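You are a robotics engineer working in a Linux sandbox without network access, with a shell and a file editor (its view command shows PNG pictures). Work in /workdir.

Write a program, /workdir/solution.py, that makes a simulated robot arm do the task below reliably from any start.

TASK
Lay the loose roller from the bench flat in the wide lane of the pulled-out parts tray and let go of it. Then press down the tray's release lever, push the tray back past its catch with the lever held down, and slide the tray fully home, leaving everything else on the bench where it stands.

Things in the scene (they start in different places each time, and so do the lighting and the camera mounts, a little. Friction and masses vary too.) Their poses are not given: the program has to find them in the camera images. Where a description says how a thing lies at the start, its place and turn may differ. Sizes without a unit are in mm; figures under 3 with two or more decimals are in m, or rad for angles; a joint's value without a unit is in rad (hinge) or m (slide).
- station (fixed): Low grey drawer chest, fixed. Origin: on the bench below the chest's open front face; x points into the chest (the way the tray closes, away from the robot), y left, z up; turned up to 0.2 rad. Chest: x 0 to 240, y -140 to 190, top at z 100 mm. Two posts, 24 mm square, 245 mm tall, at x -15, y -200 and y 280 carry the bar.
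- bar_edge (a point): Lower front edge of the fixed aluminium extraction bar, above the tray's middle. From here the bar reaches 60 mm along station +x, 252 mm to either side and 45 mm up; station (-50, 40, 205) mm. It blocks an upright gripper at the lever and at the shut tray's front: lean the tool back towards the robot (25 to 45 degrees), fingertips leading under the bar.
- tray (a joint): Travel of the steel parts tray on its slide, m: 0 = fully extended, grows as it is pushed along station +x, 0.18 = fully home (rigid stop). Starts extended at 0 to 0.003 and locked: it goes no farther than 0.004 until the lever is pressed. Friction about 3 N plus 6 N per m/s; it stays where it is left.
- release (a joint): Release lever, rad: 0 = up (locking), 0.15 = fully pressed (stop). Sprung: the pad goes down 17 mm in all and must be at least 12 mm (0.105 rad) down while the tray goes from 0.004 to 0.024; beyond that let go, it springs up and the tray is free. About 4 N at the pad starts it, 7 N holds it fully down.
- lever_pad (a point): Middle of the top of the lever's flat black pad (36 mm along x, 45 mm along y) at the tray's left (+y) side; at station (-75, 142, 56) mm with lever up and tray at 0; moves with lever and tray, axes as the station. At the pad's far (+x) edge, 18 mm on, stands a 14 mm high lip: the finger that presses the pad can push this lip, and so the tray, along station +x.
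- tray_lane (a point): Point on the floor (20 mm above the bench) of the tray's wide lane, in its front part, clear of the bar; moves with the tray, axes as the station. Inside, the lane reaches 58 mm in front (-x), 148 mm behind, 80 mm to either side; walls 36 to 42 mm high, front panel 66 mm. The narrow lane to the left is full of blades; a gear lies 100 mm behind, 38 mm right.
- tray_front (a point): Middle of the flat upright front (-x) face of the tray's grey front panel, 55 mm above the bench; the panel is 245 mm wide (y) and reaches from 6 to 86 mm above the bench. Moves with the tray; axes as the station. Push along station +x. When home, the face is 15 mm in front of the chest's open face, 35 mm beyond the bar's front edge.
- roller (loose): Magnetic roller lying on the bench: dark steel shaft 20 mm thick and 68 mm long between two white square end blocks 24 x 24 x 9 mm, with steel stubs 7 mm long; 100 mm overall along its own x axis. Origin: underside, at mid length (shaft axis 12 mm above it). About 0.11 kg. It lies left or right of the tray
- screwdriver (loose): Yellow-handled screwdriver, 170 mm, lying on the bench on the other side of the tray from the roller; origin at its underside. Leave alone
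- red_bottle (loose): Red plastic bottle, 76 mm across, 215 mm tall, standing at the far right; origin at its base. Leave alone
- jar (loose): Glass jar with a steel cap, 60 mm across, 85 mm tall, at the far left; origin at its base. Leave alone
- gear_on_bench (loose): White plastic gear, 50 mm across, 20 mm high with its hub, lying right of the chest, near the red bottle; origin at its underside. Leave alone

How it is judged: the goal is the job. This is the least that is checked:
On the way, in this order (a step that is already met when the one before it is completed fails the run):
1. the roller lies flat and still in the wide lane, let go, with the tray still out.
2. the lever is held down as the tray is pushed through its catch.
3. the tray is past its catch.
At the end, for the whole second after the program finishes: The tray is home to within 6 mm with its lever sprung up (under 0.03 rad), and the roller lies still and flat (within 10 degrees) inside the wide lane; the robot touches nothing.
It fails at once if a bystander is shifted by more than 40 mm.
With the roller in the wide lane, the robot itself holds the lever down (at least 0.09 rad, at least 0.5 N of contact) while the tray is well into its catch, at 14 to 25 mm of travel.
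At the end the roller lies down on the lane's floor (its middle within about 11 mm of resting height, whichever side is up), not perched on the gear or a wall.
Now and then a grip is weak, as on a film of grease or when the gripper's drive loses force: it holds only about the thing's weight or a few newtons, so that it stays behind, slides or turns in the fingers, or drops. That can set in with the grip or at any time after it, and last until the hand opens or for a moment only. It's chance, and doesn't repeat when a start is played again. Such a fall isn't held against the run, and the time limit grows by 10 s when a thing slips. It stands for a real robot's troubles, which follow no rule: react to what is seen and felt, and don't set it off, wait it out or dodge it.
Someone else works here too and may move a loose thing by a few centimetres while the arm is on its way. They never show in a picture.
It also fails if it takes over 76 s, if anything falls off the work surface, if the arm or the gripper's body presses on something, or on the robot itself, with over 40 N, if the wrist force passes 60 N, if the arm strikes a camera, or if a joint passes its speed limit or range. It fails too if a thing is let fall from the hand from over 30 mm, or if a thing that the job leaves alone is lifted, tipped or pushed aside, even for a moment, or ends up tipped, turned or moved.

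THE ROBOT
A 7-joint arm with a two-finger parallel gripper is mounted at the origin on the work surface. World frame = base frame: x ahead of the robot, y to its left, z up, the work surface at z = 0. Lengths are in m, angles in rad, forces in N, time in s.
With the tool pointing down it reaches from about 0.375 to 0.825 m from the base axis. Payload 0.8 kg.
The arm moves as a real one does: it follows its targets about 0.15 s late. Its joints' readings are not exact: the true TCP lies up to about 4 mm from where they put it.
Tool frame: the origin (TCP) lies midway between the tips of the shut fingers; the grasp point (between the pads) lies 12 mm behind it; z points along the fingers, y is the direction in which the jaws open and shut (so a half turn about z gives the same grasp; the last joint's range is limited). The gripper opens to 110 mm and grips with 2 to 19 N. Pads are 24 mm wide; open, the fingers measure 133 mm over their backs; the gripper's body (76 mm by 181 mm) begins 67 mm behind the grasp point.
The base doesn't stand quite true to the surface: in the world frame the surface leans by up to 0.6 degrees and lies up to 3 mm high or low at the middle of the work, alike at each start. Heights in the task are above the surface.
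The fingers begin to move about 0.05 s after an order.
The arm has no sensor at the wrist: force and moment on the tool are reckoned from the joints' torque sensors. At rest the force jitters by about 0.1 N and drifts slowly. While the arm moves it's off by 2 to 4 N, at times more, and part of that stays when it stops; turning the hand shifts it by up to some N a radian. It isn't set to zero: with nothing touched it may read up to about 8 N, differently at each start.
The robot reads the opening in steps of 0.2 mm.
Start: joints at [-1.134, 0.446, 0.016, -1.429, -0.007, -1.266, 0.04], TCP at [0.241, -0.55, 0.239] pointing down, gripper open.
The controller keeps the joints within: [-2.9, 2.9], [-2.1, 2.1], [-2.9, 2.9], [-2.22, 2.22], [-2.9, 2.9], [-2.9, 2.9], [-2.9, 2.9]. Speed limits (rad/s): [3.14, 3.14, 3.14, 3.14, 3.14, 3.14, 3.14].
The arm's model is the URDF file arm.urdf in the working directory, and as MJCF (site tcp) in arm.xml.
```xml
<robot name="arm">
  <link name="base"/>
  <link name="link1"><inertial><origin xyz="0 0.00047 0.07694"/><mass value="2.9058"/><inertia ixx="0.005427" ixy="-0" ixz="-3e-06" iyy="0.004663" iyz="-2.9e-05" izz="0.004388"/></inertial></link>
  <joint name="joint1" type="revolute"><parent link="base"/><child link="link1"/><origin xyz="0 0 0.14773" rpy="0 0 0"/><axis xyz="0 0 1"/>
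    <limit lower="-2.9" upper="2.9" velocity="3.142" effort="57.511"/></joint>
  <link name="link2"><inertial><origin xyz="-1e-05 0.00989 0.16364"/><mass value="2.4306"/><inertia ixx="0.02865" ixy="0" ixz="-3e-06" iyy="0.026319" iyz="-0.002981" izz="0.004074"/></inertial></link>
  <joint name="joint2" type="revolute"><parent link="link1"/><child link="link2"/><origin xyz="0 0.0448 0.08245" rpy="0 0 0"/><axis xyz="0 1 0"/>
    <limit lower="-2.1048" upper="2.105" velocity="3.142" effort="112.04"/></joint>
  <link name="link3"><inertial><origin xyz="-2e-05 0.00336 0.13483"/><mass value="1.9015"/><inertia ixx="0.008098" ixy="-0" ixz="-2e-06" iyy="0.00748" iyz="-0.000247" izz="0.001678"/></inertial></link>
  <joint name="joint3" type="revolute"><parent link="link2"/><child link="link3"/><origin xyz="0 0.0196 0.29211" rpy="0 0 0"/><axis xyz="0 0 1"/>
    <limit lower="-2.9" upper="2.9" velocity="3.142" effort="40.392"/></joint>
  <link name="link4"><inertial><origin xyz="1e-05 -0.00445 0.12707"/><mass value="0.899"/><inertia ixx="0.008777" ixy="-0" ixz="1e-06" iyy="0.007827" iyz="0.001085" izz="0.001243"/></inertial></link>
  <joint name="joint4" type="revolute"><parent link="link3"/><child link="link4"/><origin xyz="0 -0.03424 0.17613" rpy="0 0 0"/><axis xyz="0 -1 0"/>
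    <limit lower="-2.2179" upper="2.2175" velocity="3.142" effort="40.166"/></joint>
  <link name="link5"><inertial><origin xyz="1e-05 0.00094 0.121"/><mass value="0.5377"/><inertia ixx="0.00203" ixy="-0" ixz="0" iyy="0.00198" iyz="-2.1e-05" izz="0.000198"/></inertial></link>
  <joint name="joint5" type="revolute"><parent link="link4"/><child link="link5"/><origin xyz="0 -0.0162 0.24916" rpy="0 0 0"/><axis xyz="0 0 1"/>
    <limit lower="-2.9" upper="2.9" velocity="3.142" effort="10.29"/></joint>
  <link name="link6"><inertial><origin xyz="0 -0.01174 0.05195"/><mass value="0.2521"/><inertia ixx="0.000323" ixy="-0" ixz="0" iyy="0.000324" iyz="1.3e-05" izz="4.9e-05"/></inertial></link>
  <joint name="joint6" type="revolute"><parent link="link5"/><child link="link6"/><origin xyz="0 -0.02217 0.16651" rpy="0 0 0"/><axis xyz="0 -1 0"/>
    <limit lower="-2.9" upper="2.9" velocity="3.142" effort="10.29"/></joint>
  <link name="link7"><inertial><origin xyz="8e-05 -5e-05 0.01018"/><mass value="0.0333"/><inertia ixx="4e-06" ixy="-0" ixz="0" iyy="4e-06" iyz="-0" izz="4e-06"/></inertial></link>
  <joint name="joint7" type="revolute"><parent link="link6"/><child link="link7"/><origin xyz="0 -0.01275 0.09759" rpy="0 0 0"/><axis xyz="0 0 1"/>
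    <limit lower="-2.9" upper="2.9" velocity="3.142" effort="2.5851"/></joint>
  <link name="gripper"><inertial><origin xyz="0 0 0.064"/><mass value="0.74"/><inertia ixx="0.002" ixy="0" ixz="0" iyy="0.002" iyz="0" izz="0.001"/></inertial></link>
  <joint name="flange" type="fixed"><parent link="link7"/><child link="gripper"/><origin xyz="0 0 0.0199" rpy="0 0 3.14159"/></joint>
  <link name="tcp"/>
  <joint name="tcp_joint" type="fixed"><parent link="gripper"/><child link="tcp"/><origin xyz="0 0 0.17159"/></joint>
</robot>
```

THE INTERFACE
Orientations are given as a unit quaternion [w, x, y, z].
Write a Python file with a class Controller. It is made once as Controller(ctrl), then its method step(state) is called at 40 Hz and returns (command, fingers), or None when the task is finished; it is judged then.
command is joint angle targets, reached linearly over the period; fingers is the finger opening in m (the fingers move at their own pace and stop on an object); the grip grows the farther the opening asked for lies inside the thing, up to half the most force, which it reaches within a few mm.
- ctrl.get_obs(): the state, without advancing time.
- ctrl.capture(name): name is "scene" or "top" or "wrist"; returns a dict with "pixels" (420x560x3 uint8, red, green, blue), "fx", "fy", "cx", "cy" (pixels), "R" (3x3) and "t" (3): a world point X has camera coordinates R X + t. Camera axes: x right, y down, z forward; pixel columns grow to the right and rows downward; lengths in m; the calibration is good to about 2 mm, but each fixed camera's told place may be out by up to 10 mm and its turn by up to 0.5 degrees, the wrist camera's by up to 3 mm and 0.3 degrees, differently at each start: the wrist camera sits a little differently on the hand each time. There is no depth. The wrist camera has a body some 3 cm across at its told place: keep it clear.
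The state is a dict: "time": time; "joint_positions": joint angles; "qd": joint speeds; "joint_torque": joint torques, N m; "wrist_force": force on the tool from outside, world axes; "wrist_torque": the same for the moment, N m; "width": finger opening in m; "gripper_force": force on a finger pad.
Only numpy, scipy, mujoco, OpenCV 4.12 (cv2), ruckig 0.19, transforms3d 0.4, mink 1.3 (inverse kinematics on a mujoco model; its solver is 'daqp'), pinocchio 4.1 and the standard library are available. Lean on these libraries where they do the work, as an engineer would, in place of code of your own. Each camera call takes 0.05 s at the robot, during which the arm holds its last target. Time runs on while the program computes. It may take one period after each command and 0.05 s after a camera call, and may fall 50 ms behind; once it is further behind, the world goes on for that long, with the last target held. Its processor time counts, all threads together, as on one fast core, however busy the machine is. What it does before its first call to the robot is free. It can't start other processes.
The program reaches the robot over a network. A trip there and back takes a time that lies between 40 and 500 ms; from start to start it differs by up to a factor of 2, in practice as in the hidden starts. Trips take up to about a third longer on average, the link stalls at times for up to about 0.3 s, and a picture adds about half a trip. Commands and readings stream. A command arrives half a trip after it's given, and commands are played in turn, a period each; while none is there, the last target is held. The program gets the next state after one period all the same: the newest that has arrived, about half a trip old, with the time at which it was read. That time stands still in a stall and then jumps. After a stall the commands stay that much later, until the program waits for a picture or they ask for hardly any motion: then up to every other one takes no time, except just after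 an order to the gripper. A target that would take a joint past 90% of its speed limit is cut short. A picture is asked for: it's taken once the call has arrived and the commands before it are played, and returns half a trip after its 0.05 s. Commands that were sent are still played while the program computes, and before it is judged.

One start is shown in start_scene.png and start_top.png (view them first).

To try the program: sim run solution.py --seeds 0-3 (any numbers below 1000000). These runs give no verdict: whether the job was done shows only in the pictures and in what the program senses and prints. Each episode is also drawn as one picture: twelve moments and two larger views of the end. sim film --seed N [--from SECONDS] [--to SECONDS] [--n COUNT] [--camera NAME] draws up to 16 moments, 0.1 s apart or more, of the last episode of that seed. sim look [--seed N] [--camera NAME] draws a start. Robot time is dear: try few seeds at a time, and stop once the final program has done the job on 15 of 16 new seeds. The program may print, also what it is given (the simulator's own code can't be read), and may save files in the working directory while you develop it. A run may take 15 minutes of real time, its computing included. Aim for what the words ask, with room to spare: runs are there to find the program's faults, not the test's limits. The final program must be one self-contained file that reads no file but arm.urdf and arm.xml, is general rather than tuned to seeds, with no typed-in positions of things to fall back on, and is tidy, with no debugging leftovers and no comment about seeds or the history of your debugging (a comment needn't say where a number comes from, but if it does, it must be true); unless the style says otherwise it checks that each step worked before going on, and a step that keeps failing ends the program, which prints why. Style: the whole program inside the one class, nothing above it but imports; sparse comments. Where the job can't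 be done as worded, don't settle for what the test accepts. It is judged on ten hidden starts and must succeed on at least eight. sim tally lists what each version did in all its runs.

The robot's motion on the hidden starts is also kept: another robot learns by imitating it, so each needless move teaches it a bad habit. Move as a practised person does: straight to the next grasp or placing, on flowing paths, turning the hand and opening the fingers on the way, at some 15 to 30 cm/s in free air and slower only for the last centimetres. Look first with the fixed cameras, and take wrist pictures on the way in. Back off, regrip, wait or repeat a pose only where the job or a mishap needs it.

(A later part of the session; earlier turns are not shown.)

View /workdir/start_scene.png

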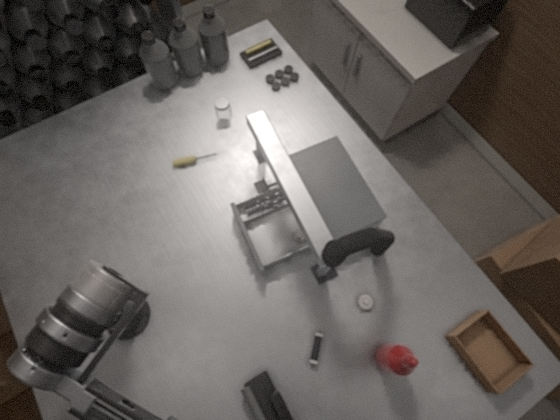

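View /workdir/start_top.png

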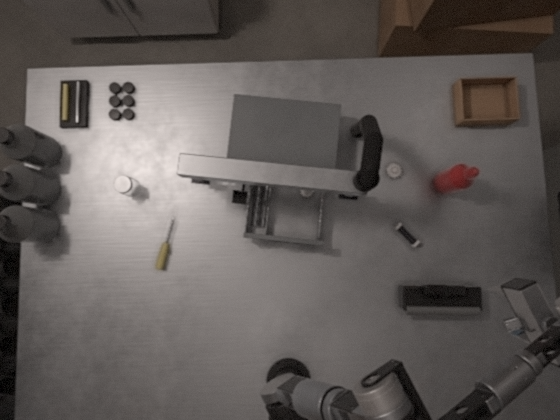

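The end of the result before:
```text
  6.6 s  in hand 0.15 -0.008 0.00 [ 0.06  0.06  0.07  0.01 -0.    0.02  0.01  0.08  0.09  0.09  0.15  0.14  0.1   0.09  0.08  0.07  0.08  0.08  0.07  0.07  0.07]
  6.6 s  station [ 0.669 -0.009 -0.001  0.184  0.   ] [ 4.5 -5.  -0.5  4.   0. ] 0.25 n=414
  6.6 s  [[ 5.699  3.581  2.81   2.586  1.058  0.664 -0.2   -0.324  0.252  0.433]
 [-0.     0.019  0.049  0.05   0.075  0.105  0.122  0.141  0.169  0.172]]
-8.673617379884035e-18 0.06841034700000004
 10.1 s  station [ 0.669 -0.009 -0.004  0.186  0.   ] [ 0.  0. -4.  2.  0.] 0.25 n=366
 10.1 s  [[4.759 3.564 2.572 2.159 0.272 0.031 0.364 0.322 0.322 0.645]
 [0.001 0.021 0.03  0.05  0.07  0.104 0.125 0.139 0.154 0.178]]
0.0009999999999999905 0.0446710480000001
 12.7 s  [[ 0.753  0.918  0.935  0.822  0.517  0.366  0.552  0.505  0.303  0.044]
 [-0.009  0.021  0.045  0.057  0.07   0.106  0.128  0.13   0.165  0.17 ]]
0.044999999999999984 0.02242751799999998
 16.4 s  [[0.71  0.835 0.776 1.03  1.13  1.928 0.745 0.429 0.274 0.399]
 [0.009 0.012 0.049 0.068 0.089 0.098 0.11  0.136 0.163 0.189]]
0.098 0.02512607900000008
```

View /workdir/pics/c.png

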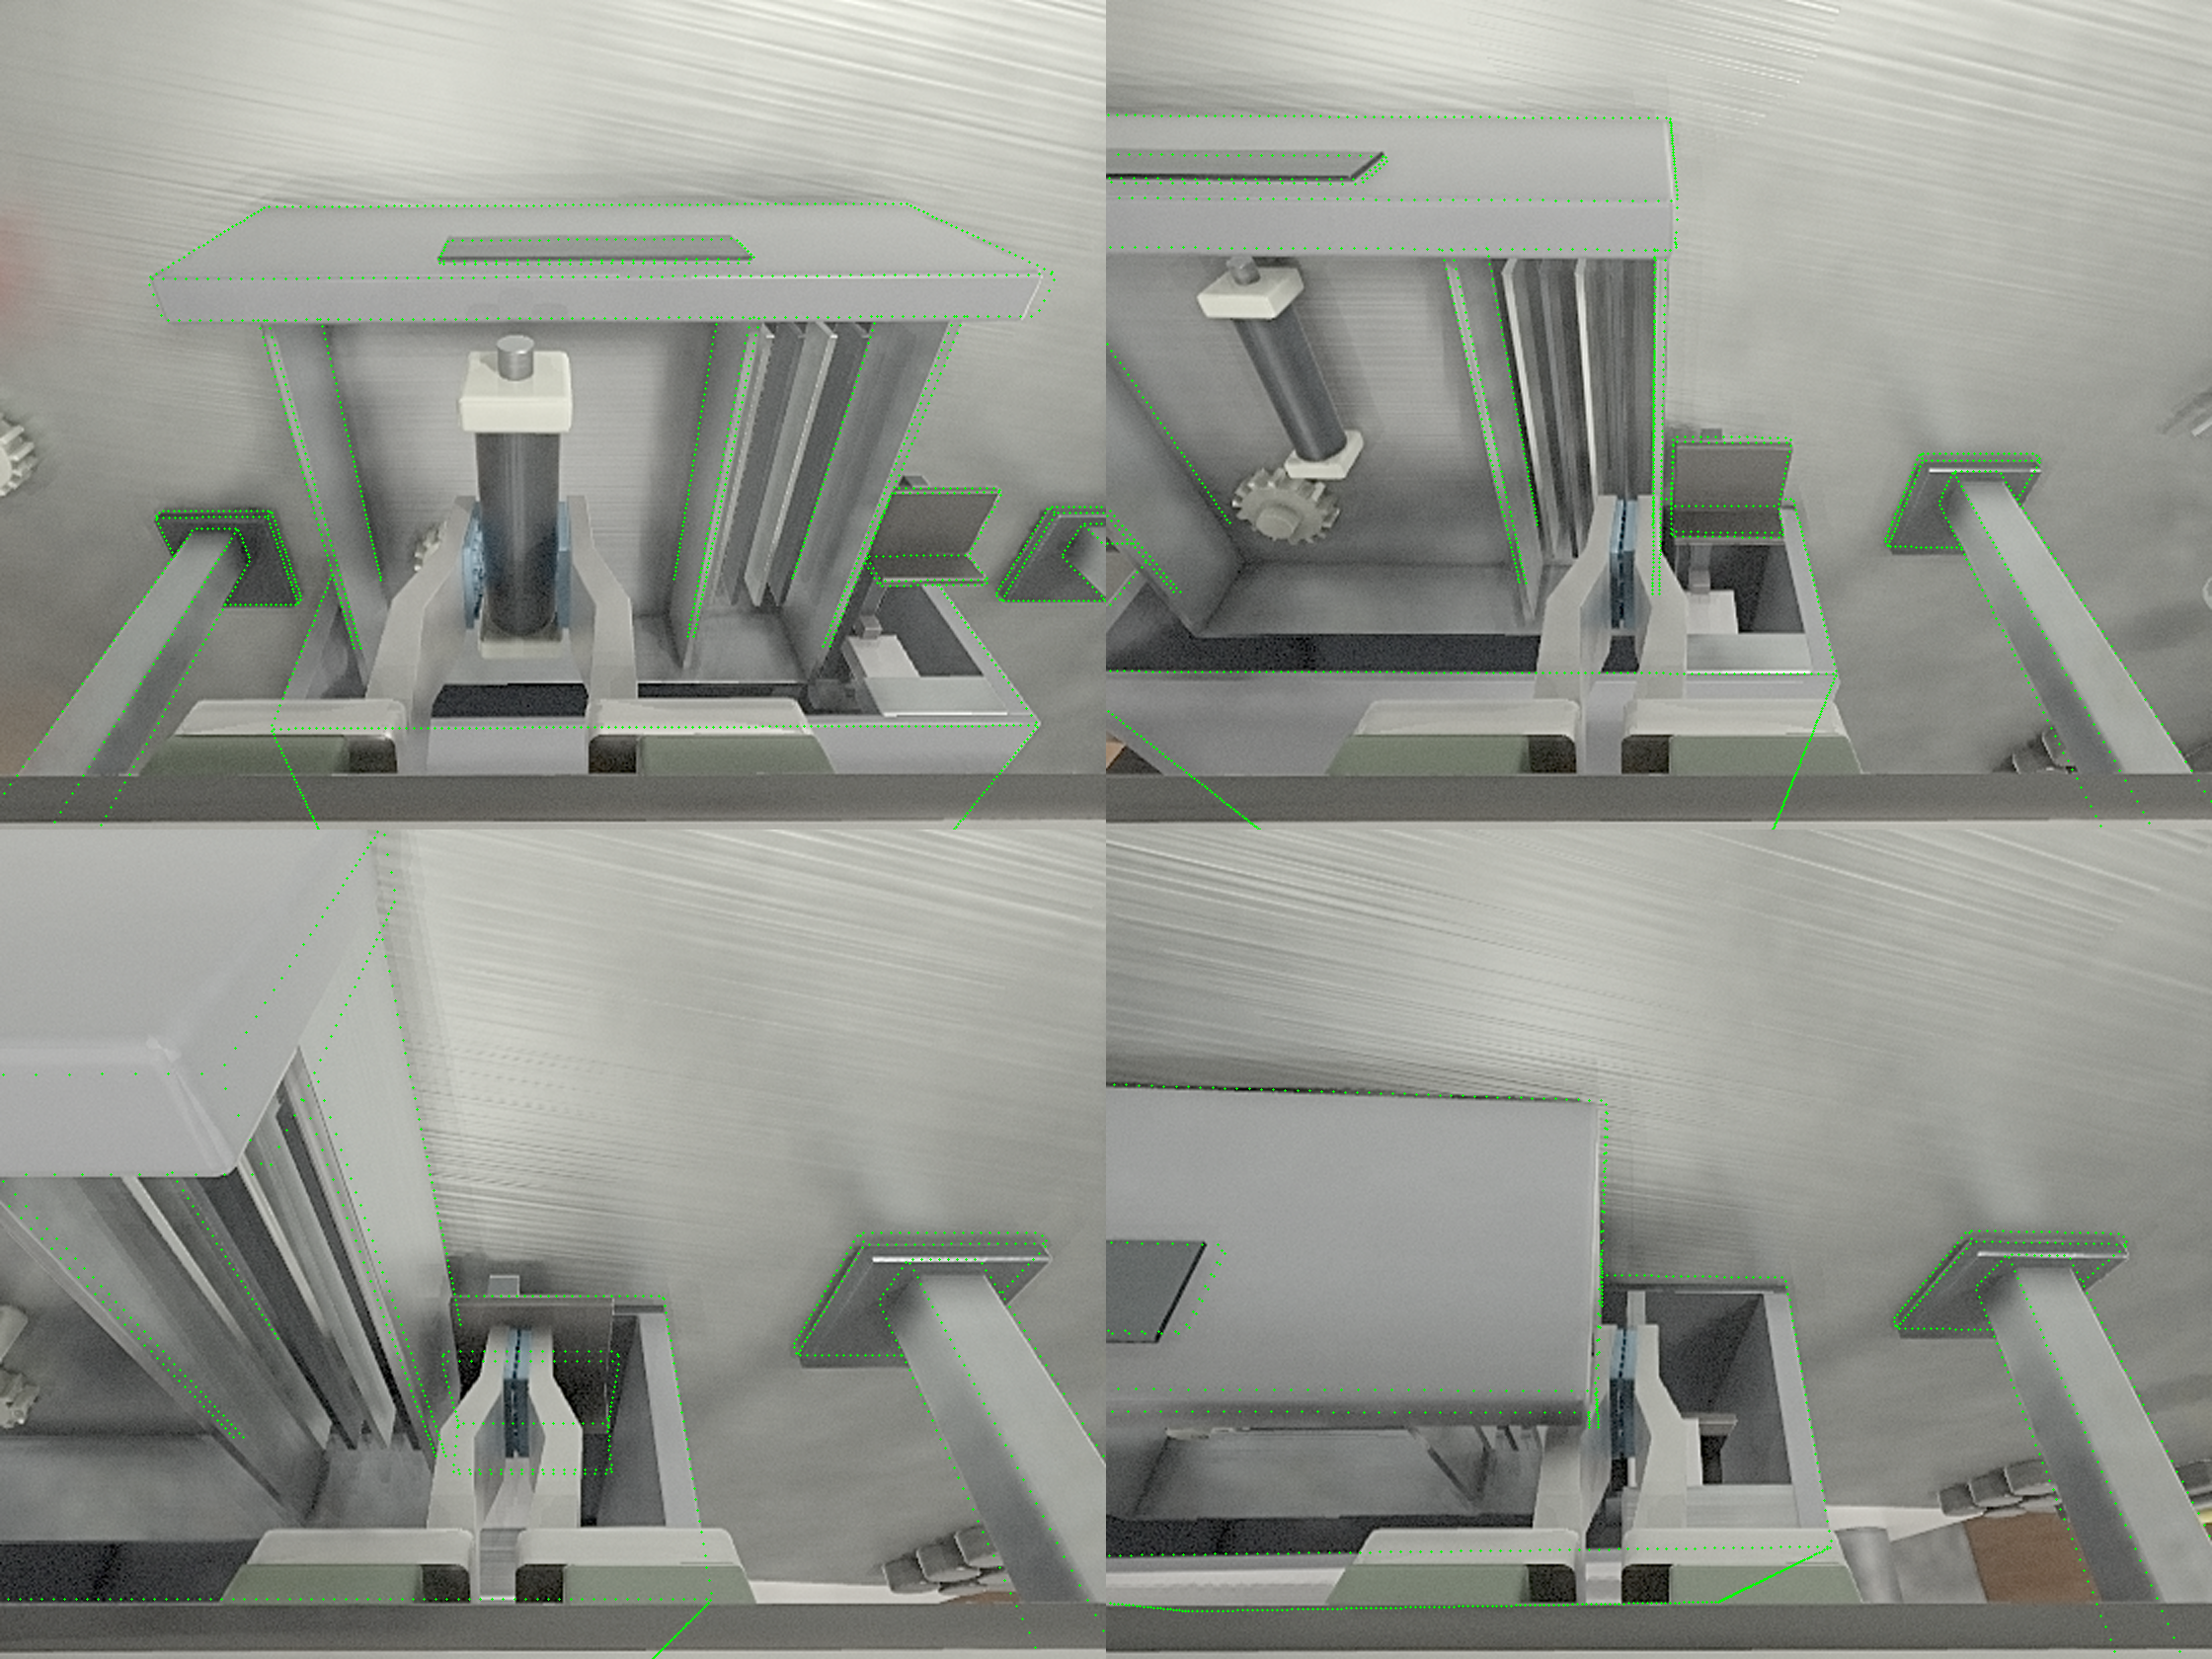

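```bash
cd /workdir; cat > dev/mc.py <<'E'
import sys; sys.path.insert(0,'dev')
from off import *
import traceback
d=pickle.load(open('data/s0.pkl','rb'))
class M(solution.Controller):
    def say(s,t): pass
    def look(s,c): return None
    def find_station(s,*a): s.station=s.S
    def find_bottle(s,v): s.bottle=s.B
    def find_roller_from_afar(s,v): return s.Ro
    def find_roller(s,*a,**k): return s.Ro+s.mv
    def refit_station(s,v): pass
    def roller_in_hand(s,*a): return 0,0
    def find_roller_in_lane(s,v): return np.r_[s.to_world(s.S,(-.112,-.03,.032)),0,0]
    def tray_travel(s,v): return .18
def run(seed,verbose=False):
    g=np.random.default_rng(seed); C=M(Fake(d))
    C.S=np.array([g.uniform(.59,.69),g.uniform(-.15,.11),0,g.uniform(-.2,.2),0]); C.B=np.array([g.uniform(.55,.67),g.uniform(-.52,-.41)])
    while 1:
        C.Ro=np.array([g.uniform(.37,.56),g.choice([-1,1])*g.uniform(.22,.39),.012,g.uniform(-.8,.8),0]); l=C.to_local(C.S,C.Ro[:3])
        if np.hypot(*C.Ro[:2])>.45 and (l[1]<-.2 or l[1]>.26 or l[0]<-.27) and min(np.hypot(l[0],l[1]-.28),np.hypot(l[0],l[1]+.2))>.125 and np.hypot(*(C.Ro[:2]-C.B))>.15: break
    C.mv=np.r_[g.uniform(-.02,.02,2),0,0,0]*(g.random()<.4)
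    st=dict(d['obs']); st['wrist_force']=np.zeros(3); L=[]; msg=''; ph=None
    try:
        for _ in C.script:
            p=C.tool(C.q)[0]; l=C.to_local(C.S,p); st=dict(st); st['joint_positions']=C.q; st['time']+=.025
            w=np.clip(C.fingers,st['width']-.003,st['width']+.003); st['width']=max(w,.02) if C.fingers==C.GRIP else w; st['gripper_force']=9.*(st['width']==.02)
            F=np.zeros(3)
            if C.fingers==0 and abs(l[1]-.142)<.01 and l[0]>-.09 and l[2]<.046: F[2]=14
            if C.travel>.03 and l[1]<.1 and l[0]>-.024: F=-12*C.rot(C.S)[:,0]
            st['wrist_force']=F; C.state=st; L.append((C.q,C.pose,st['width'],np.linalg.norm(p-C.pose[:3]),C.travel,l))
    except RuntimeError as e: msg=str(e)
    if not L: return print(seed,msg,C.S,C.Ro,C.to_local(C.S,C.Ro[:3]))
    Q=np.array([l[0] for l in L]); v=abs(np.diff(Q,axis=0))*40
    gaps=[]; T0=C.TRAY; FX=C.FIXED
    for q,p,w,e,tr,l in L[::4]:
        C.TRAY=T0+np.array([tr,tr,0,0,0,0])
        if w<.005 and l[2]<.085 and (l[0]>-.1 and l[1]>.13): C.TRAY[6:,4:]-=1
        if tr>.03 and l[1]<.105: C.TRAY[:,4:]-=1
        if w>.015 and abs(l[1]+.03)<.03 and l[2]<.1 and l[0]>-.15: C.TRAY[2:4,4:]-=1
        gaps.append(C.clearance(p,w))
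    k=np.argmin(gaps); r=dict(gap=gaps[k],T=len(L)/40,v=v.max(),acc=abs(np.diff(Q,2,axis=0)).max()*1600,err=max(l[3] for l in L),trav=v.sum()/40,q3=abs(Q[:,2]).max(),side=C.side)
    if msg or r['gap']<.010 or r['v']>2 or r['err']>.002 or verbose: print(seed,msg,{a:round(float(b),3) for a,b in r.items()},'at',k*.1,L[4*k][5],round(L[4*k][1][4],2),'S',C.S[[0,1,3]],'R',C.to_local(C.S,C.Ro[:3])[:2],round(C.Ro[3],2))
    r['L']=L
    return r
if __name__=='__main__':
    R=[r for r in map(run,range(int(sys.argv[1]))) if r]
    for k in R[0]:
        if k!='L': print(k,np.percentile([r[k] for r in R],[0,10,50,90,100]))
E
time python dev/mc.py 120
```

```text
0  {'gap': 0.009, 'T': 16.775, 'v': 1.256, 'acc': 8.306, 'err': 0.0, 'trav': 20.651, 'q3': 0.516, 'side': -1.0} at 13.3 [-0.047  0.144  0.072] 0.53 S [ 0.654 -0.08  -0.184] R [-0.186  0.397] 0.07
1  {'gap': 0.009, 'T': 14.525, 'v': 1.453, 'acc': 7.142, 'err': 0.0, 'trav': 20.133, 'q3': 1.105, 'side': 1.0} at 11.0 [-0.039  0.143  0.071] 0.54 S [ 0.641  0.097 -0.142] R [-0.134 -0.41 ] 0.08
2  {'gap': 0.007, 'T': 14.675, 'v': 2.4, 'acc': 21.301, 'err': 0.0, 'trav': 21.528, 'q3': 0.59, 'side': 1.0} at 10.8 [-0.047  0.144  0.073] 0.51 S [ 0.616 -0.072  0.126] R [-0.151 -0.226] -0.56
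3  {'gap': 0.006, 'T': 16.15, 'v': 1.554, 'acc': 10.084, 'err': 0.0, 'trav': 26.443, 'q3': 0.881, 'side': 1.0} at 12.5 [-0.043  0.144  0.073] 0.49 S [ 0.599 -0.088  0.121] R [-0.105  0.351] 0.38
4  {'gap': 0.008, 'T': 15.875, 'v': 1.296, 'acc': 11.336, 'err': 0.0, 'trav': 21.077, 'q3': 0.495, 'side': 1.0} at 12.4 [-0.047  0.144  0.072] 0.53 S [ 0.684 -0.017  0.19 ] R [-0.188  0.308] 0.59
5  {'gap': 0.009, 'T': 14.85, 'v': 1.552, 'acc': 7.205, 'err': 0.0, 'trav': 16.922, 'q3': 0.649, 'side': 1.0} at 11.4 [-0.052  0.145  0.072] 0.52 S [0.671 0.06  0.006] R [-0.113 -0.39 ] -0.42
6 a pose is out of reach {'gap': 0.008, 'T': 13.2, 'v': 1.449, 'acc': 7.47, 'err': 0.0, 'trav': 16.22, 'q3': 0.416, 'side': 1.0} at 10.3 [-0.043  0.144  0.072] 0.53 S [ 0.644 -0.061 -0.052] R [-0.142 -0.223] 0.29
7  {'gap': 0.008, 'T': 14.7, 'v': 1.667, 'acc': 8.038, 'err': 0.0, 'trav': 17.695, 'q3': 0.529, 'side': 1.0} at 11.200000000000001 [-0.043  0.144  0.072] 0.53 S [0.653 0.083 0.11 ] R [-0.231 -0.331] -0.35
8  {'gap': 0.009, 'T': 14.825, 'v': 1.663, 'acc': 7.94, 'err': 0.0, 'trav': 20.131, 'q3': 1.003, 'side': 1.0} at 11.3 [-0.039  0.143  0.071] 0.54 S [ 0.623  0.107 -0.073] R [-0.135 -0.378] -0.39
9  {'gap': 0.009, 'T': 17.15, 'v': 1.14, 'acc': 7.442, 'err': 0.0, 'trav': 22.258, 'q3': 0.484, 'side': -1.0} at 13.600000000000001 [-0.039  0.143  0.071] 0.54 S [ 0.677 -0.075  0.041] R [-0.114  0.457] -0.76
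10  {'gap': 0.008, 'T': 14.2, 'v': 1.46, 'acc': 6.666, 'err': 0.0, 'trav': 15.745, 'q3': 0.462, 'side': 1.0} at 10.700000000000001 [-0.043  0.144  0.072] 0.53 S [ 0.686 -0.096  0.131] R [-0.322 -0.227] -0.12
11  {'gap': 0.008, 'T': 14.3, 'v': 1.534, 'acc': 11.775, 'err': 0.0, 'trav': 19.551, 'q3': 0.578, 'side': 1.0} at 10.600000000000001 [-0.039  0.143  0.072] 0.53 S [ 0.603 -0.02   0.041] R [-0.125 -0.258] 0.02
12  {'gap': 0.008, 'T': 15.075, 'v': 1.552, 'acc': 7.402, 'err': 0.0, 'trav': 20.243, 'q3': 1.088, 'side': 1.0} at 11.600000000000001 [-0.047  0.144  0.072] 0.53 S [ 0.615  0.096 -0.124] R [-0.096 -0.49 ] -0.39
13  {'gap': 0.009, 'T': 16.475, 'v': 2.24, 'acc': 31.852, 'err': 0.0, 'trav': 22.074, 'q3': 0.61, 'side': -1.0} at 13.0 [-0.047  0.144  0.072] 0.53 S [0.676 0.072 0.124] R [-0.253  0.321] -0.15
14  {'gap': 0.009, 'T': 14.125, 'v': 1.456, 'acc': 6.864, 'err': 0.0, 'trav': 15.84, 'q3': 0.466, 'side': 1.0} at 10.600000000000001 [-0.039  0.143  0.071] 0.54 S [ 0.673 -0.056  0.081] R [-0.221 -0.269] -0.05
15  {'gap': 0.009, 'T': 15.825, 'v': 2.4, 'acc': 72.059, 'err': 0.004, 'trav': 22.053, 'q3': 0.654, 'side': -1.0} at 12.3 [-0.039  0.143  0.071] 0.54 S [ 0.659  0.062 -0.062] R [-0.274  0.2  ] -0.07
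16  {'gap': 0.009, 'T': 14.825, 'v': 1.626, 'acc': 7.729, 'err': 0.0, 'trav': 19.039, 'q3': 0.719, 'side': 1.0} at 11.3 [-0.039  0.143  0.071] 0.54 S [ 0.647 -0.038 -0.162] R [-0.216 -0.367] -0.73
17  {'gap': 0.008, 'T': 16.675, 'v': 1.819, 'acc': 20.601, 'err': 0.0, 'trav': 24.886, 'q3': 1.072, 'side': 1.0} at 13.200000000000001 [-0.047  0.144  0.072] 0.53 S [ 0.675 -0.108  0.023] R [-0.221  0.437] 0.38
18  {'gap': 0.009, 'T': 16.075, 'v': 1.474, 'acc': 9.378, 'err': 0.0, 'trav': 21.52, 'q3': 0.632, 'side': -1.0} at 12.600000000000001 [-0.047  0.144  0.072] 0.53 S [ 0.63   0.037 -0.088] R [-0.177  0.267] -0.04
19  {'gap': 0.009, 'T': 14.55, 'v': 1.453, 'acc': 6.64, 'err': 0.0, 'trav': 19.072, 'q3': 0.979, 'side': 1.0} at 11.100000000000001 [-0.052  0.145  0.072] 0.52 S [ 0.632  0.091 -0.09 ] R [-0.144 -0.447] 0.19
20 a pose is out of reach {'gap': 0.009, 'T': 13.625, 'v': 1.449, 'acc': 6.658, 'err': 0.0, 'trav': 17.842, 'q3': 0.761, 'side': 1.0} at 10.700000000000001 [-0.039  0.143  0.071] 0.54 S [ 0.618 -0.03  -0.151] R [-0.178 -0.389] 0.31
21  {'gap': 0.009, 'T': 14.125, 'v': 1.43, 'acc': 6.503, 'err': 0.0, 'trav': 16.104, 'q3': 0.452, 'side': 1.0} at 10.600000000000001 [-0.039  0.143  0.071] 0.54 S [0.668 0.008 0.084] R [-0.132 -0.236] 0.73
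22  {'gap': 0.008, 'T': 16.725, 'v': 1.437, 'acc': 9.742, 'err': 0.0, 'trav': 22.411, 'q3': 0.537, 'side': -1.0} at 13.200000000000001 [-0.047  0.144  0.072] 0.52 S [ 0.627 -0.098 -0.165] R [-0.218  0.391] -0.72
23  {'gap': 0.008, 'T': 14.575, 'v': 1.58, 'acc': 7.64, 'err': 0.0, 'trav': 18.317, 'q3': 0.844, 'side': 1.0} at 11.100000000000001 [-0.047  0.144  0.072] 0.53 S [ 0.659  0.017 -0.149] R [-0.152 -0.334] -0.24
24  {'gap': 0.008, 'T': 16.275, 'v': 2.4, 'acc': 77.74, 'err': 0.064, 'trav': 27.013, 'q3': 0.767, 'side': 1.0} at 12.3 [-0.052  0.145  0.073] 0.51 S [ 0.623 -0.045  0.03 ] R [-0.136  0.284] 0.39
25  {'gap': 0.007, 'T': 14.825, 'v': 2.4, 'acc': 109.708, 'err': 0.072, 'trav': 21.906, 'q3': 0.517, 'side': 1.0} at 10.8 [-0.047  0.144  0.073] 0.52 S [ 0.606 -0.15  -0.113] R [-0.175 -0.225] -0.61
26  {'gap': 0.01, 'T': 16.075, 'v': 1.456, 'acc': 29.998, 'err': 0.0, 'trav': 21.749, 'q3': 0.523, 'side': -1.0} at 12.5 [-0.036  0.143  0.07 ] 0.54 S [ 0.639 -0.089 -0.173] R [-0.221  0.304] 0.09
27  {'gap': 0.008, 'T': 16.1, 'v': 1.22, 'acc': 8.063, 'err': 0.0, 'trav': 20.072, 'q3': 0.5, 'side': -1.0} at 12.600000000000001 [-0.043  0.144  0.072] 0.53 S [ 0.66  -0.068 -0.152] R [-0.187  0.297] -0.33
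28  {'gap': 0.008, 'T': 14.7, 'v': 1.456, 'acc': 7.281, 'err': 0.0, 'trav': 16.238, 'q3': 0.491, 'side': 1.0} at 11.200000000000001 [-0.043  0.144  0.072] 0.53 S [0.675 0.08  0.106] R [-0.29  -0.433] 0.05
29  {'gap': 0.007, 'T': 14.725, 'v': 1.509, 'acc': 11.926, 'err': 0.0, 'trav': 23.523, 'q3': 0.929, 'side': 1.0} at 11.100000000000001 [-0.052  0.145  0.073] 0.5 S [ 0.595 -0.018  0.008] R [-0.223 -0.265] -0.76
30 a pose is out of reach {'gap': 0.008, 'T': 15.575, 'v': 1.306, 'acc': 6.366, 'err': 0.0, 'trav': 23.317, 'q3': 0.764, 'side': 1.0} at 12.700000000000001 [-0.047  0.144  0.072] 0.53 S [ 0.614 -0.038 -0.163] R [-0.126  0.324] 0.43
31  {'gap': 0.009, 'T': 13.725, 'v': 1.435, 'acc': 6.447, 'err': 0.0, 'trav': 15.923, 'q3': 0.457, 'side': 1.0} at 10.200000000000001 [-0.039  0.143  0.071] 0.54 S [ 0.68  -0.132  0.069] R [-0.31  -0.096] 0.77
32 a pose is out of reach {'gap': 0.009, 'T': 15.475, 'v': 1.779, 'acc': 17.526, 'err': 0.0, 'trav': 21.983, 'q3': 0.501, 'side': -1.0} at 12.5 [-0.052  0.145  0.072] 0.5 S [ 0.606 -0.001 -0.049] R [-0.162  0.267] 0.07
33  {'gap': 0.006, 'T': 16.425, 'v': 1.747, 'acc': 55.64, 'err': 0.002, 'trav': 24.287, 'q3': 0.517, 'side': -1.0} at 12.9 [-0.052  0.145  0.074] 0.48 S [ 0.634 -0.002  0.163] R [-0.142  0.342] -0.48
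34 no room to grasp the roller {'gap': 0.027, 'T': 1.675, 'v': 1.287, 'acc': 5.907, 'err': 0.0, 'trav': 2.576, 'q3': 0.069, 'side': 1.0} at 1.6 [-0.046 -0.47   0.101] 0.28 S [ 0.59   0.077 -0.103] R [-0.03 -0.45] 0.8
35  {'gap': 0.007, 'T': 14.275, 'v': 1.793, 'acc': 14.101, 'err': 0.0, 'trav': 18.74, 'q3': 0.377, 'side': 1.0} at 10.5 [-0.052  0.145  0.073] 0.5 S [ 0.624 -0.031  0.174] R [-0.309 -0.295] 0.5
36 a pose is out of reach {'gap': 0.004, 'T': 16.425, 'v': 1.664, 'acc': 25.905, 'err': 0.0, 'trav': 27.031, 'q3': 0.95, 'side': -1.0} at 13.5 [-0.052  0.145  0.075] 0.46 S [ 0.608 -0.046  0.158] R [-0.074  0.432] -0.41
37  {'gap': 0.009, 'T': 16.425, 'v': 2.4, 'acc': 63.777, 'err': 0.003, 'trav': 22.987, 'q3': 0.845, 'side': -1.0} at 12.9 [-0.039  0.143  0.071] 0.54 S [ 0.66   0.022 -0.172] R [-0.325  0.291] 0.32
38  {'gap': 0.008, 'T': 16.55, 'v': 2.4, 'acc': 37.228, 'err': 0.0, 'trav': 27.746, 'q3': 0.78, 'side': -1.0} at 13.0 [-0.039  0.143  0.072] 0.52 S [ 0.639 -0.085  0.088] R [-0.226  0.411] -0.1
39  {'gap': 0.008, 'T': 14.575, 'v': 1.691, 'acc': 8.251, 'err': 0.0, 'trav': 19.293, 'q3': 0.78, 'side': 1.0} at 11.100000000000001 [-0.047  0.144  0.072] 0.53 S [ 0.64  -0.01  -0.146] R [-0.208 -0.291] -0.39
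40  {'gap': 0.009, 'T': 15.15, 'v': 1.445, 'acc': 8.116, 'err': 0.0, 'trav': 19.198, 'q3': 0.505, 'side': -1.0} at 11.600000000000001 [-0.039  0.143  0.071] 0.53 S [0.663 0.03  0.177] R [-0.199 -0.238] -0.63
41  {'gap': 0.009, 'T': 16.175, 'v': 1.624, 'acc': 23.238, 'err': 0.0, 'trav': 19.802, 'q3': 0.587, 'side': -1.0} at 12.700000000000001 [-0.047  0.144  0.072] 0.53 S [ 0.685  0.05  -0.15 ] R [-0.287  0.233] -0.26
42  {'gap': 0.007, 'T': 16.9, 'v': 1.448, 'acc': 8.479, 'err': 0.0, 'trav': 23.305, 'q3': 0.566, 'side': -1.0} at 13.4 [-0.047  0.144  0.072] 0.51 S [ 0.667 -0.036  0.143] R [-0.055  0.402] -0.6
43  {'gap': 0.008, 'T': 16.3, 'v': 2.4, 'acc': 43.814, 'err': 0.001, 'trav': 22.729, 'q3': 0.524, 'side': -1.0} at 12.8 [-0.043  0.144  0.072] 0.53 S [ 0.655 -0.139 -0.192] R [-0.315  0.35 ] -0.13
44  {'gap': 0.007, 'T': 14.65, 'v': 2.4, 'acc': 28.905, 'err': 0.0, 'trav': 20.004, 'q3': 0.521, 'side': 1.0} at 10.8 [-0.047  0.144  0.073] 0.52 S [ 0.602 -0.083 -0.038] R [-0.104 -0.304] -0.14
45 a pose is out of reach {'gap': 0.009, 'T': 15.725, 'v': 1.032, 'acc': 7.401, 'err': 0.0, 'trav': 22.273, 'q3': 0.675, 'side': 1.0} at 12.8 [-0.039  0.143  0.071] 0.54 S [ 0.647 -0.013  0.105] R [-0.113  0.353] 0.54
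46  {'gap': 0.008, 'T': 17.0, 'v': 2.4, 'acc': 38.177, 'err': 0.0, 'trav': 23.417, 'q3': 0.729, 'side': -1.0} at 13.5 [-0.043  0.144  0.072] 0.53 S [ 0.681 -0.13  -0.091] R [-0.337  0.453] 0.02
47  {'gap': 0.009, 'T': 16.475, 'v': 1.816, 'acc': 23.91, 'err': 0.0, 'trav': 21.23, 'q3': 0.526, 'side': -1.0} at 13.0 [-0.047  0.144  0.072] 0.53 S [ 0.664  0.046 -0.014] R [-0.238  0.317] 0.02
48 a pose is out of reach {'gap': 0.008, 'T': 13.725, 'v': 1.639, 'acc': 7.941, 'err': 0.0, 'trav': 17.96, 'q3': 0.573, 'side': 1.0} at 10.8 [-0.043  0.144  0.072] 0.53 S [0.629 0.005 0.006] R [-0.17  -0.255] -0.24
49 a pose is out of reach {'gap': 0.008, 'T': 13.9, 'v': 1.458, 'acc': 6.986, 'err': 0.0, 'trav': 17.599, 'q3': 0.65, 'side': 1.0} at 11.0 [-0.043  0.144  0.072] 0.53 S [ 0.626  0.004 -0.043] R [-0.236 -0.404] 0.01
50  {'gap': 0.008, 'T': 14.875, 'v': 1.46, 'acc': 6.715, 'err': 0.0, 'trav': 17.011, 'q3': 0.645, 'side': 1.0} at 11.4 [-0.047  0.144  0.072] 0.53 S [0.669 0.067 0.019] R [-0.257 -0.45 ] -0.16
51  {'gap': 0.008, 'T': 14.3, 'v': 1.459, 'acc': 7.007, 'err': 0.0, 'trav': 16.048, 'q3': 0.447, 'side': 1.0} at 10.8 [-0.043  0.144  0.072] 0.53 S [ 0.684 -0.07  -0.098] R [-0.245 -0.3  ] -0.13
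52  {'gap': 0.009, 'T': 14.925, 'v': 2.4, 'acc': 63.027, 'err': 0.001, 'trav': 19.008, 'q3': 0.539, 'side': 1.0} at 11.4 [-0.039  0.143  0.071] 0.54 S [ 0.652 -0.001  0.008] R [-0.262 -0.384] -0.7
53 a pose is out of reach {'gap': 0.008, 'T': 13.5, 'v': 1.526, 'acc': 12.084, 'err': 0.0, 'trav': 18.71, 'q3': 0.885, 'side': 1.0} at 10.600000000000001 [-0.047  0.144  0.072] 0.53 S [ 0.591  0.037 -0.068] R [-0.087 -0.294] 0.45
54 a pose is out of reach {'gap': 0.009, 'T': 13.325, 'v': 1.433, 'acc': 9.496, 'err': 0.0, 'trav': 18.188, 'q3': 0.843, 'side': 1.0} at 10.4 [-0.039  0.143  0.071] 0.54 S [ 0.612 -0.015 -0.168] R [-0.116 -0.25 ] 0.68
55  {'gap': 0.009, 'T': 16.525, 'v': 1.216, 'acc': 6.361, 'err': 0.0, 'trav': 19.732, 'q3': 0.605, 'side': -1.0} at 13.0 [-0.039  0.143  0.071] 0.54 S [ 0.673  0.076 -0.113] R [-0.193  0.285] -0.69
56 a pose is out of reach {'gap': 0.017, 'T': 12.5, 'v': 1.902, 'acc': 42.9, 'err': 0.0, 'trav': 19.949, 'q3': 1.186, 'side': -1.0} at 11.5 [-0.076  0.142  0.049] 0.46 S [ 0.663 -0.146  0.192] R [-0.168  0.41 ] 0.15
57 a pose is out of reach {'gap': 0.008, 'T': 13.875, 'v': 1.557, 'acc': 7.591, 'err': 0.0, 'trav': 17.001, 'q3': 0.413, 'side': 1.0} at 11.0 [-0.047  0.144  0.072] 0.53 S [ 0.658 -0.028  0.136] R [-0.299 -0.277] -0.33
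58  {'gap': 0.008, 'T': 14.375, 'v': 1.489, 'acc': 11.616, 'err': 0.0, 'trav': 20.594, 'q3': 0.982, 'side': 1.0} at 10.9 [-0.047  0.144  0.072] 0.53 S [ 0.621  0.079 -0.103] R [-0.19  -0.344] 0.04
59  {'gap': 0.009, 'T': 16.575, 'v': 1.511, 'acc': 24.437, 'err': 0.0, 'trav': 20.875, 'q3': 0.658, 'side': -1.0} at 13.100000000000001 [-0.047  0.144  0.072] 0.53 S [ 0.649  0.065 -0.153] R [-0.294  0.279] -0.63
60  {'gap': 0.009, 'T': 16.975, 'v': 1.431, 'acc': 8.768, 'err': 0.0, 'trav': 22.635, 'q3': 0.533, 'side': -1.0} at 13.4 [-0.039  0.143  0.071] 0.53 S [ 0.622 -0.143 -0.178] R [-0.273  0.437] -0.77
61 a pose is out of reach {'gap': 0.008, 'T': 13.675, 'v': 1.523, 'acc': 7.387, 'err': 0.0, 'trav': 17.75, 'q3': 0.592, 'side': 1.0} at 10.8 [-0.047  0.144  0.072] 0.53 S [0.627 0.051 0.068] R [-0.169 -0.3  ] -0.06
62  {'gap': 0.008, 'T': 16.65, 'v': 1.431, 'acc': 16.096, 'err': 0.0, 'trav': 22.108, 'q3': 0.517, 'side': -1.0} at 13.100000000000001 [-0.047  0.144  0.072] 0.52 S [0.651 0.044 0.112] R [-0.199  0.341] -0.77
63  {'gap': 0.008, 'T': 14.675, 'v': 1.549, 'acc': 12.365, 'err': 0.0, 'trav': 20.498, 'q3': 1.089, 'side': 1.0} at 11.200000000000001 [-0.047  0.144  0.072] 0.53 S [ 0.646  0.108 -0.121] R [-0.196 -0.404] -0.14
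64  {'gap': 0.009, 'T': 14.85, 'v': 1.691, 'acc': 8.222, 'err': 0.0, 'trav': 18.243, 'q3': 0.782, 'side': 1.0} at 11.4 [-0.052  0.145  0.072] 0.52 S [ 0.684 -0.014 -0.174] R [-0.24  -0.359] -0.56
65 a pose is out of reach {'gap': 0.006, 'T': 14.6, 'v': 1.456, 'acc': 7.044, 'err': 0.0, 'trav': 21.033, 'q3': 0.665, 'side': -1.0} at 11.600000000000001 [-0.047  0.144  0.073] 0.5 S [ 0.595 -0.015 -0.05 ] R [-0.21  -0.269] -0.76
66  {'gap': 0.009, 'T': 15.775, 'v': 2.4, 'acc': 69.547, 'err': 0.002, 'trav': 20.851, 'q3': 0.591, 'side': -1.0} at 12.3 [-0.047  0.144  0.072] 0.53 S [ 0.682  0.03  -0.171] R [-0.321  0.177] -0.27
67  {'gap': 0.007, 'T': 16.5, 'v': 1.726, 'acc': 15.446, 'err': 0.0, 'trav': 24.296, 'q3': 0.589, 'side': -1.0} at 13.0 [-0.047  0.144  0.073] 0.5 S [ 0.631 -0.117  0.006] R [-0.177  0.398] -0.66
68  {'gap': 0.009, 'T': 14.35, 'v': 2.4, 'acc': 192.0, 'err': 0.008, 'trav': 18.994, 'q3': 0.604, 'side': 1.0} at 10.9 [-0.052  0.145  0.072] 0.52 S [0.638 0.071 0.069] R [-0.163 -0.37 ] 0.18
69  {'gap': 0.009, 'T': 16.7, 'v': 1.476, 'acc': 9.319, 'err': 0.0, 'trav': 22.996, 'q3': 0.523, 'side': -1.0} at 13.100000000000001 [-0.039  0.143  0.071] 0.53 S [ 0.648 -0.013  0.146] R [-0.094  0.384] 0.33
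70  {'gap': 0.009, 'T': 14.125, 'v': 1.319, 'acc': 6.132, 'err': 0.0, 'trav': 18.475, 'q3': 0.797, 'side': 1.0} at 10.600000000000001 [-0.039  0.143  0.071] 0.54 S [ 0.628  0.038 -0.071] R [-0.152 -0.27 ] 0.45
71 a pose is out of reach {'gap': 0.006, 'T': 15.625, 'v': 2.393, 'acc': 37.775, 'err': 0.0, 'trav': 25.083, 'q3': 0.632, 'side': -1.0} at 12.600000000000001 [-0.047  0.144  0.074] 0.5 S [ 0.615 -0.013  0.104] R [-0.208  0.29 ] 0.15
72  {'gap': 0.01, 'T': 17.275, 'v': 1.069, 'acc': 6.709, 'err': 0.0, 'trav': 21.114, 'q3': 0.472, 'side': -1.0} at 13.700000000000001 [-0.036  0.143  0.07 ] 0.54 S [ 0.674 -0.148 -0.107] R [-0.178  0.506] -0.24
73 a pose is out of reach {'gap': 0.008, 'T': 13.175, 'v': 1.464, 'acc': 7.484, 'err': 0.0, 'trav': 17.106, 'q3': 0.478, 'side': 1.0} at 10.3 [-0.047  0.144  0.072] 0.53 S [ 0.639 -0.071 -0.093] R [-0.246 -0.201] 0.55
74  {'gap': 0.008, 'T': 14.0, 'v': 1.365, 'acc': 6.273, 'err': 0.0, 'trav': 15.854, 'q3': 0.433, 'side': 1.0} at 10.5 [-0.043  0.144  0.072] 0.53 S [ 0.679 -0.015  0.071] R [-0.233 -0.317] 0.75
75  {'gap': 0.007, 'T': 17.475, 'v': 2.4, 'acc': 27.995, 'err': 0.0, 'trav': 26.604, 'q3': 0.705, 'side': 1.0} at 13.600000000000001 [-0.047  0.144  0.073] 0.51 S [ 0.611 -0.11   0.066] R [-0.066  0.497] 0.59
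76  {'gap': 0.008, 'T': 15.175, 'v': 1.57, 'acc': 7.533, 'err': 0.0, 'trav': 17.21, 'q3': 0.645, 'side': 1.0} at 11.700000000000001 [-0.047  0.144  0.072] 0.53 S [0.671 0.106 0.073] R [-0.277 -0.472] -0.44
77  {'gap': 0.009, 'T': 14.325, 'v': 1.646, 'acc': 8.045, 'err': 0.0, 'trav': 17.677, 'q3': 0.673, 'side': 1.0} at 10.8 [-0.039  0.143  0.071] 0.54 S [ 0.669 -0.007 -0.102] R [-0.2  -0.25] -0.2
78  {'gap': 0.009, 'T': 14.325, 'v': 1.451, 'acc': 6.758, 'err': 0.0, 'trav': 17.801, 'q3': 0.784, 'side': 1.0} at 10.8 [-0.039  0.143  0.071] 0.54 S [0.632 0.088 0.007] R [-0.156 -0.362] 0.13
79  {'gap': 0.009, 'T': 14.375, 'v': 1.661, 'acc': 10.492, 'err': 0.0, 'trav': 20.374, 'q3': 0.72, 'side': 1.0} at 10.9 [-0.047  0.144  0.072] 0.53 S [ 0.682 -0.131  0.169] R [-0.31  -0.102] -0.63
80  {'gap': 0.009, 'T': 13.75, 'v': 1.448, 'acc': 6.789, 'err': 0.0, 'trav': 15.783, 'q3': 0.412, 'side': 1.0} at 10.3 [-0.052  0.145  0.072] 0.52 S [ 0.664 -0.145 -0.185] R [-0.209 -0.249] 0.39
81  {'gap': 0.007, 'T': 14.4, 'v': 2.4, 'acc': 90.1, 'err': 0.068, 'trav': 20.488, 'q3': 0.497, 'side': 1.0} at 10.4 [-0.047  0.144  0.073] 0.51 S [ 0.633 -0.095  0.165] R [-0.297 -0.235] 0.35
82  {'gap': 0.009, 'T': 14.85, 'v': 1.541, 'acc': 7.527, 'err': 0.0, 'trav': 18.62, 'q3': 0.914, 'side': 1.0} at 11.4 [-0.052  0.145  0.072] 0.52 S [ 0.69   0.072 -0.113] R [-0.248 -0.411] -0.22
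83 a pose is out of reach {'gap': 0.006, 'T': 16.2, 'v': 2.062, 'acc': 40.867, 'err': 0.004, 'trav': 26.409, 'q3': 0.924, 'side': -1.0} at 13.200000000000001 [-0.047  0.144  0.074] 0.5 S [ 0.622 -0.138  0.052] R [-0.115  0.448] 0.1
84  {'gap': 0.008, 'T': 14.775, 'v': 1.616, 'acc': 7.619, 'err': 0.0, 'trav': 17.081, 'q3': 0.536, 'side': 1.0} at 11.3 [-0.047  0.144  0.072] 0.53 S [0.663 0.084 0.1  ] R [-0.188 -0.335] -0.35
85  {'gap': 0.007, 'T': 14.875, 'v': 1.576, 'acc': 12.026, 'err': 0.0, 'trav': 20.407, 'q3': 0.673, 'side': 1.0} at 11.200000000000001 [-0.043  0.144  0.072] 0.52 S [ 0.594 -0.027 -0.015] R [-0.204 -0.359] -0.47
86  {'gap': 0.008, 'T': 16.3, 'v': 1.765, 'acc': 22.466, 'err': 0.0, 'trav': 24.332, 'q3': 0.611, 'side': -1.0} at 12.700000000000001 [-0.043  0.144  0.072] 0.52 S [ 0.652 -0.104  0.046] R [-0.2    0.359] -0.36
87  {'gap': 0.008, 'T': 16.1, 'v': 2.4, 'acc': 49.246, 'err': 0.002, 'trav': 23.432, 'q3': 0.765, 'side': -1.0} at 12.600000000000001 [-0.043  0.144  0.072] 0.53 S [ 0.647  0.054 -0.131] R [-0.272  0.218] 0.37
88  {'gap': 0.009, 'T': 14.6, 'v': 2.4, 'acc': 192.0, 'err': 0.079, 'trav': 23.396, 'q3': 0.625, 'side': 1.0} at 10.5 [-0.039  0.143  0.071] 0.53 S [0.611 0.033 0.075] R [-0.252 -0.297] 0.28
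89  {'gap': 0.009, 'T': 15.975, 'v': 2.4, 'acc': 192.0, 'err': 0.007, 'trav': 24.66, 'q3': 0.687, 'side': 1.0} at 12.5 [-0.052  0.145  0.072] 0.52 S [0.648 0.05  0.092] R [-0.219  0.275] 0.72
90 a pose is out of reach {'gap': 0.008, 'T': 13.975, 'v': 1.46, 'acc': 7.336, 'err': 0.0, 'trav': 17.825, 'q3': 0.641, 'side': 1.0} at 11.100000000000001 [-0.047  0.144  0.072] 0.53 S [0.627 0.027 0.007] R [-0.236 -0.391] -0.14
91 a pose is out of reach {'gap': 0.008, 'T': 13.6, 'v': 1.317, 'acc': 7.629, 'err': 0.0, 'trav': 17.623, 'q3': 0.621, 'side': 1.0} at 10.700000000000001 [-0.047  0.144  0.072] 0.53 S [0.618 0.087 0.128] R [-0.181 -0.319] 0.54
92  {'gap': 0.009, 'T': 16.575, 'v': 1.723, 'acc': 42.868, 'err': 0.0, 'trav': 23.141, 'q3': 0.506, 'side': -1.0} at 13.100000000000001 [-0.052  0.145  0.072] 0.5 S [ 0.65 -0.13 -0.06] R [-0.211  0.417] 0.29
93  {'gap': 0.009, 'T': 14.05, 'v': 1.447, 'acc': 6.913, 'err': 0.0, 'trav': 16.342, 'q3': 0.463, 'side': 1.0} at 10.600000000000001 [-0.052  0.145  0.072] 0.52 S [ 0.689 -0.009 -0.016] R [-0.303 -0.291] 0.42
94  {'gap': 0.008, 'T': 16.6, 'v': 1.756, 'acc': 54.911, 'err': 0.002, 'trav': 23.578, 'q3': 0.496, 'side': -1.0} at 13.0 [-0.039  0.143  0.071] 0.53 S [0.614 0.055 0.089] R [-0.165  0.332] -0.31
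95  {'gap': 0.009, 'T': 14.425, 'v': 1.445, 'acc': 6.627, 'err': 0.0, 'trav': 18.686, 'q3': 0.995, 'side': 1.0} at 10.9 [-0.039  0.143  0.071] 0.54 S [ 0.644  0.087 -0.11 ] R [-0.134 -0.457] 0.47
96  {'gap': 0.009, 'T': 14.925, 'v': 1.629, 'acc': 7.863, 'err': 0.0, 'trav': 17.44, 'q3': 0.575, 'side': 1.0} at 11.4 [-0.039  0.143  0.071] 0.54 S [0.663 0.041 0.019] R [-0.256 -0.394] -0.5
97  {'gap': 0.009, 'T': 14.625, 'v': 2.4, 'acc': 80.396, 'err': 0.0, 'trav': 17.595, 'q3': 0.565, 'side': 1.0} at 11.100000000000001 [-0.039  0.143  0.071] 0.54 S [ 0.657 -0.038  0.008] R [-0.16  -0.341] -0.53
98  {'gap': 0.008, 'T': 14.775, 'v': 1.716, 'acc': 8.333, 'err': 0.0, 'trav': 20.217, 'q3': 1.053, 'side': 1.0} at 11.3 [-0.047  0.144  0.072] 0.53 S [ 0.684  0.071 -0.171] R [-0.193 -0.337] -0.34
99  {'gap': 0.009, 'T': 16.425, 'v': 1.429, 'acc': 9.254, 'err': 0.0, 'trav': 21.536, 'q3': 0.53, 'side': -1.0} at 12.8 [-0.039  0.143  0.071] 0.53 S [ 0.641 -0.003  0.005] R [-0.161  0.318] -0.05
100  {'gap': 0.008, 'T': 16.8, 'v': 1.623, 'acc': 28.995, 'err': 0.0, 'trav': 21.266, 'q3': 0.522, 'side': -1.0} at 13.3 [-0.043  0.144  0.072] 0.53 S [ 0.673  0.005 -0.084] R [-0.299  0.358] -0.34
101  {'gap': 0.008, 'T': 16.825, 'v': 2.282, 'acc': 52.9, 'err': 0.0, 'trav': 24.781, 'q3': 0.578, 'side': -1.0} at 13.3 [-0.043  0.144  0.072] 0.53 S [ 0.684 -0.057  0.114] R [-0.223  0.442] 0.29
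102  {'gap': 0.008, 'T': 14.15, 'v': 1.578, 'acc': 10.025, 'err': 0.0, 'trav': 19.449, 'q3': 0.476, 'side': 1.0} at 10.4 [-0.039  0.143  0.072] 0.53 S [0.606 0.002 0.13 ] R [-0.188 -0.297] 0.79
103  {'gap': 0.009, 'T': 14.525, 'v': 2.4, 'acc': 192.0, 'err': 0.118, 'trav': 24.835, 'q3': 0.633, 'side': 1.0} at 10.4 [-0.052  0.145  0.072] 0.52 S [ 0.621 -0.092 -0.127] R [-0.199 -0.268] 0.32
104  {'gap': 0.009, 'T': 14.25, 'v': 1.451, 'acc': 6.608, 'err': 0.0, 'trav': 16.682, 'q3': 0.799, 'side': 1.0} at 10.8 [-0.052  0.145  0.072] 0.52 S [ 0.674  0.03  -0.114] R [-0.123 -0.336] 0.23
105  {'gap': 0.008, 'T': 15.8, 'v': 2.4, 'acc': 65.551, 'err': 0.002, 'trav': 20.978, 'q3': 0.666, 'side': -1.0} at 12.3 [-0.043  0.144  0.072] 0.53 S [ 0.654  0.108 -0.161] R [-0.274  0.162] 0.18
106  {'gap': 0.008, 'T': 14.275, 'v': 1.656, 'acc': 8.106, 'err': 0.0, 'trav': 16.863, 'q3': 0.363, 'side': 1.0} at 10.8 [-0.047  0.144  0.072] 0.53 S [ 0.688 -0.139 -0.151] R [-0.272 -0.156] -0.29
107  {'gap': 0.009, 'T': 14.825, 'v': 2.4, 'acc': 50.842, 'err': 0.0, 'trav': 18.235, 'q3': 0.576, 'side': 1.0} at 11.3 [-0.039  0.143  0.071] 0.54 S [ 0.655 -0.026  0.001] R [-0.271 -0.362] -0.53
108  {'gap': 0.008, 'T': 14.675, 'v': 1.46, 'acc': 6.672, 'err': 0.0, 'trav': 17.615, 'q3': 0.831, 'side': 1.0} at 11.200000000000001 [-0.047  0.144  0.072] 0.53 S [ 0.676  0.014 -0.153] R [-0.229 -0.426] -0.09
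109  {'gap': 0.008, 'T': 14.4, 'v': 2.4, 'acc': 192.0, 'err': 0.004, 'trav': 18.904, 'q3': 0.548, 'side': 1.0} at 10.9 [-0.043  0.144  0.072] 0.53 S [0.644 0.069 0.1  ] R [-0.123 -0.301] -0.09
110  {'gap': 0.008, 'T': 16.7, 'v': 1.099, 'acc': 6.997, 'err': 0.0, 'trav': 21.06, 'q3': 0.481, 'side': -1.0} at 13.200000000000001 [-0.047  0.144  0.072] 0.53 S [ 0.683 -0.017  0.085] R [-0.116  0.367] -0.64
111  {'gap': 0.008, 'T': 14.725, 'v': 2.4, 'acc': 21.632, 'err': 0.0, 'trav': 19.797, 'q3': 0.386, 'side': 1.0} at 10.8 [-0.039  0.143  0.072] 0.53 S [ 0.605 -0.106  0.002] R [-0.215 -0.278] -0.4
112  {'gap': 0.008, 'T': 16.625, 'v': 2.4, 'acc': 89.664, 'err': 0.044, 'trav': 26.424, 'q3': 0.668, 'side': 1.0} at 12.700000000000001 [-0.052  0.145  0.073] 0.51 S [0.602 0.069 0.119] R [-0.16  0.31] 0.77
113 a pose is out of reach {'gap': 0.007, 'T': 15.8, 'v': 1.648, 'acc': 8.186, 'err': 0.0, 'trav': 21.614, 'q3': 0.491, 'side': -1.0} at 12.8 [-0.052  0.145  0.074] 0.48 S [ 0.597 -0.111 -0.142] R [-0.134  0.35 ] -0.65
114  {'gap': 0.009, 'T': 16.425, 'v': 0.928, 'acc': 6.486, 'err': 0.0, 'trav': 20.762, 'q3': 0.475, 'side': 1.0} at 12.9 [-0.039  0.143  0.071] 0.54 S [ 0.663 -0.113 -0.027] R [-0.181  0.416] 0.63
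115  {'gap': 0.01, 'T': 16.15, 'v': 2.332, 'acc': 34.584, 'err': 0.0, 'trav': 22.495, 'q3': 0.506, 'side': -1.0} at 12.600000000000001 [-0.036  0.143  0.07 ] 0.54 S [0.66  0.007 0.018] R [-0.263  0.287] -0.45
116  {'gap': 0.007, 'T': 15.075, 'v': 2.4, 'acc': 31.276, 'err': 0.0, 'trav': 20.511, 'q3': 0.559, 'side': 1.0} at 11.200000000000001 [-0.047  0.144  0.073] 0.52 S [0.607 0.078 0.183] R [-0.193 -0.362] -0.3
117  {'gap': 0.009, 'T': 16.65, 'v': 1.516, 'acc': 26.72, 'err': 0.0, 'trav': 23.408, 'q3': 0.553, 'side': -1.0} at 13.100000000000001 [-0.039  0.143  0.071] 0.53 S [ 0.678 -0.109  0.042] R [-0.233  0.406] -0.51
118  {'gap': 0.009, 'T': 16.475, 'v': 2.278, 'acc': 32.795, 'err': 0.0, 'trav': 21.521, 'q3': 0.705, 'side': -1.0} at 13.0 [-0.047  0.144  0.072] 0.53 S [ 0.683  0.094 -0.089] R [-0.33   0.256] -0.1
119  {'gap': 0.008, 'T': 14.675, 'v': 1.522, 'acc': 7.406, 'err': 0.0, 'trav': 16.887, 'q3': 0.408, 'side': 1.0} at 11.200000000000001 [-0.047  0.144  0.072] 0.53 S [0.686 0.04  0.128] R [-0.322 -0.326] -0.22
gap [0.004 0.007 0.008 0.009 0.027]
T [ 1.675 13.863 14.85  16.678 17.475]
v [0.928 1.319 1.573 2.4   2.4  ]
acc [  5.907   6.665   9.437  65.951 192.   ]
err [0.    0.    0.    0.002 0.118]
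trav [ 2.576 16.845 20.309 24.365 27.746]
q3 [0.069 0.461 0.591 0.925 1.186]
side [-1. -1.  1.  1.  1.]

real	0m29.302s
user	0m29.671s
sys	0m0.128s
```

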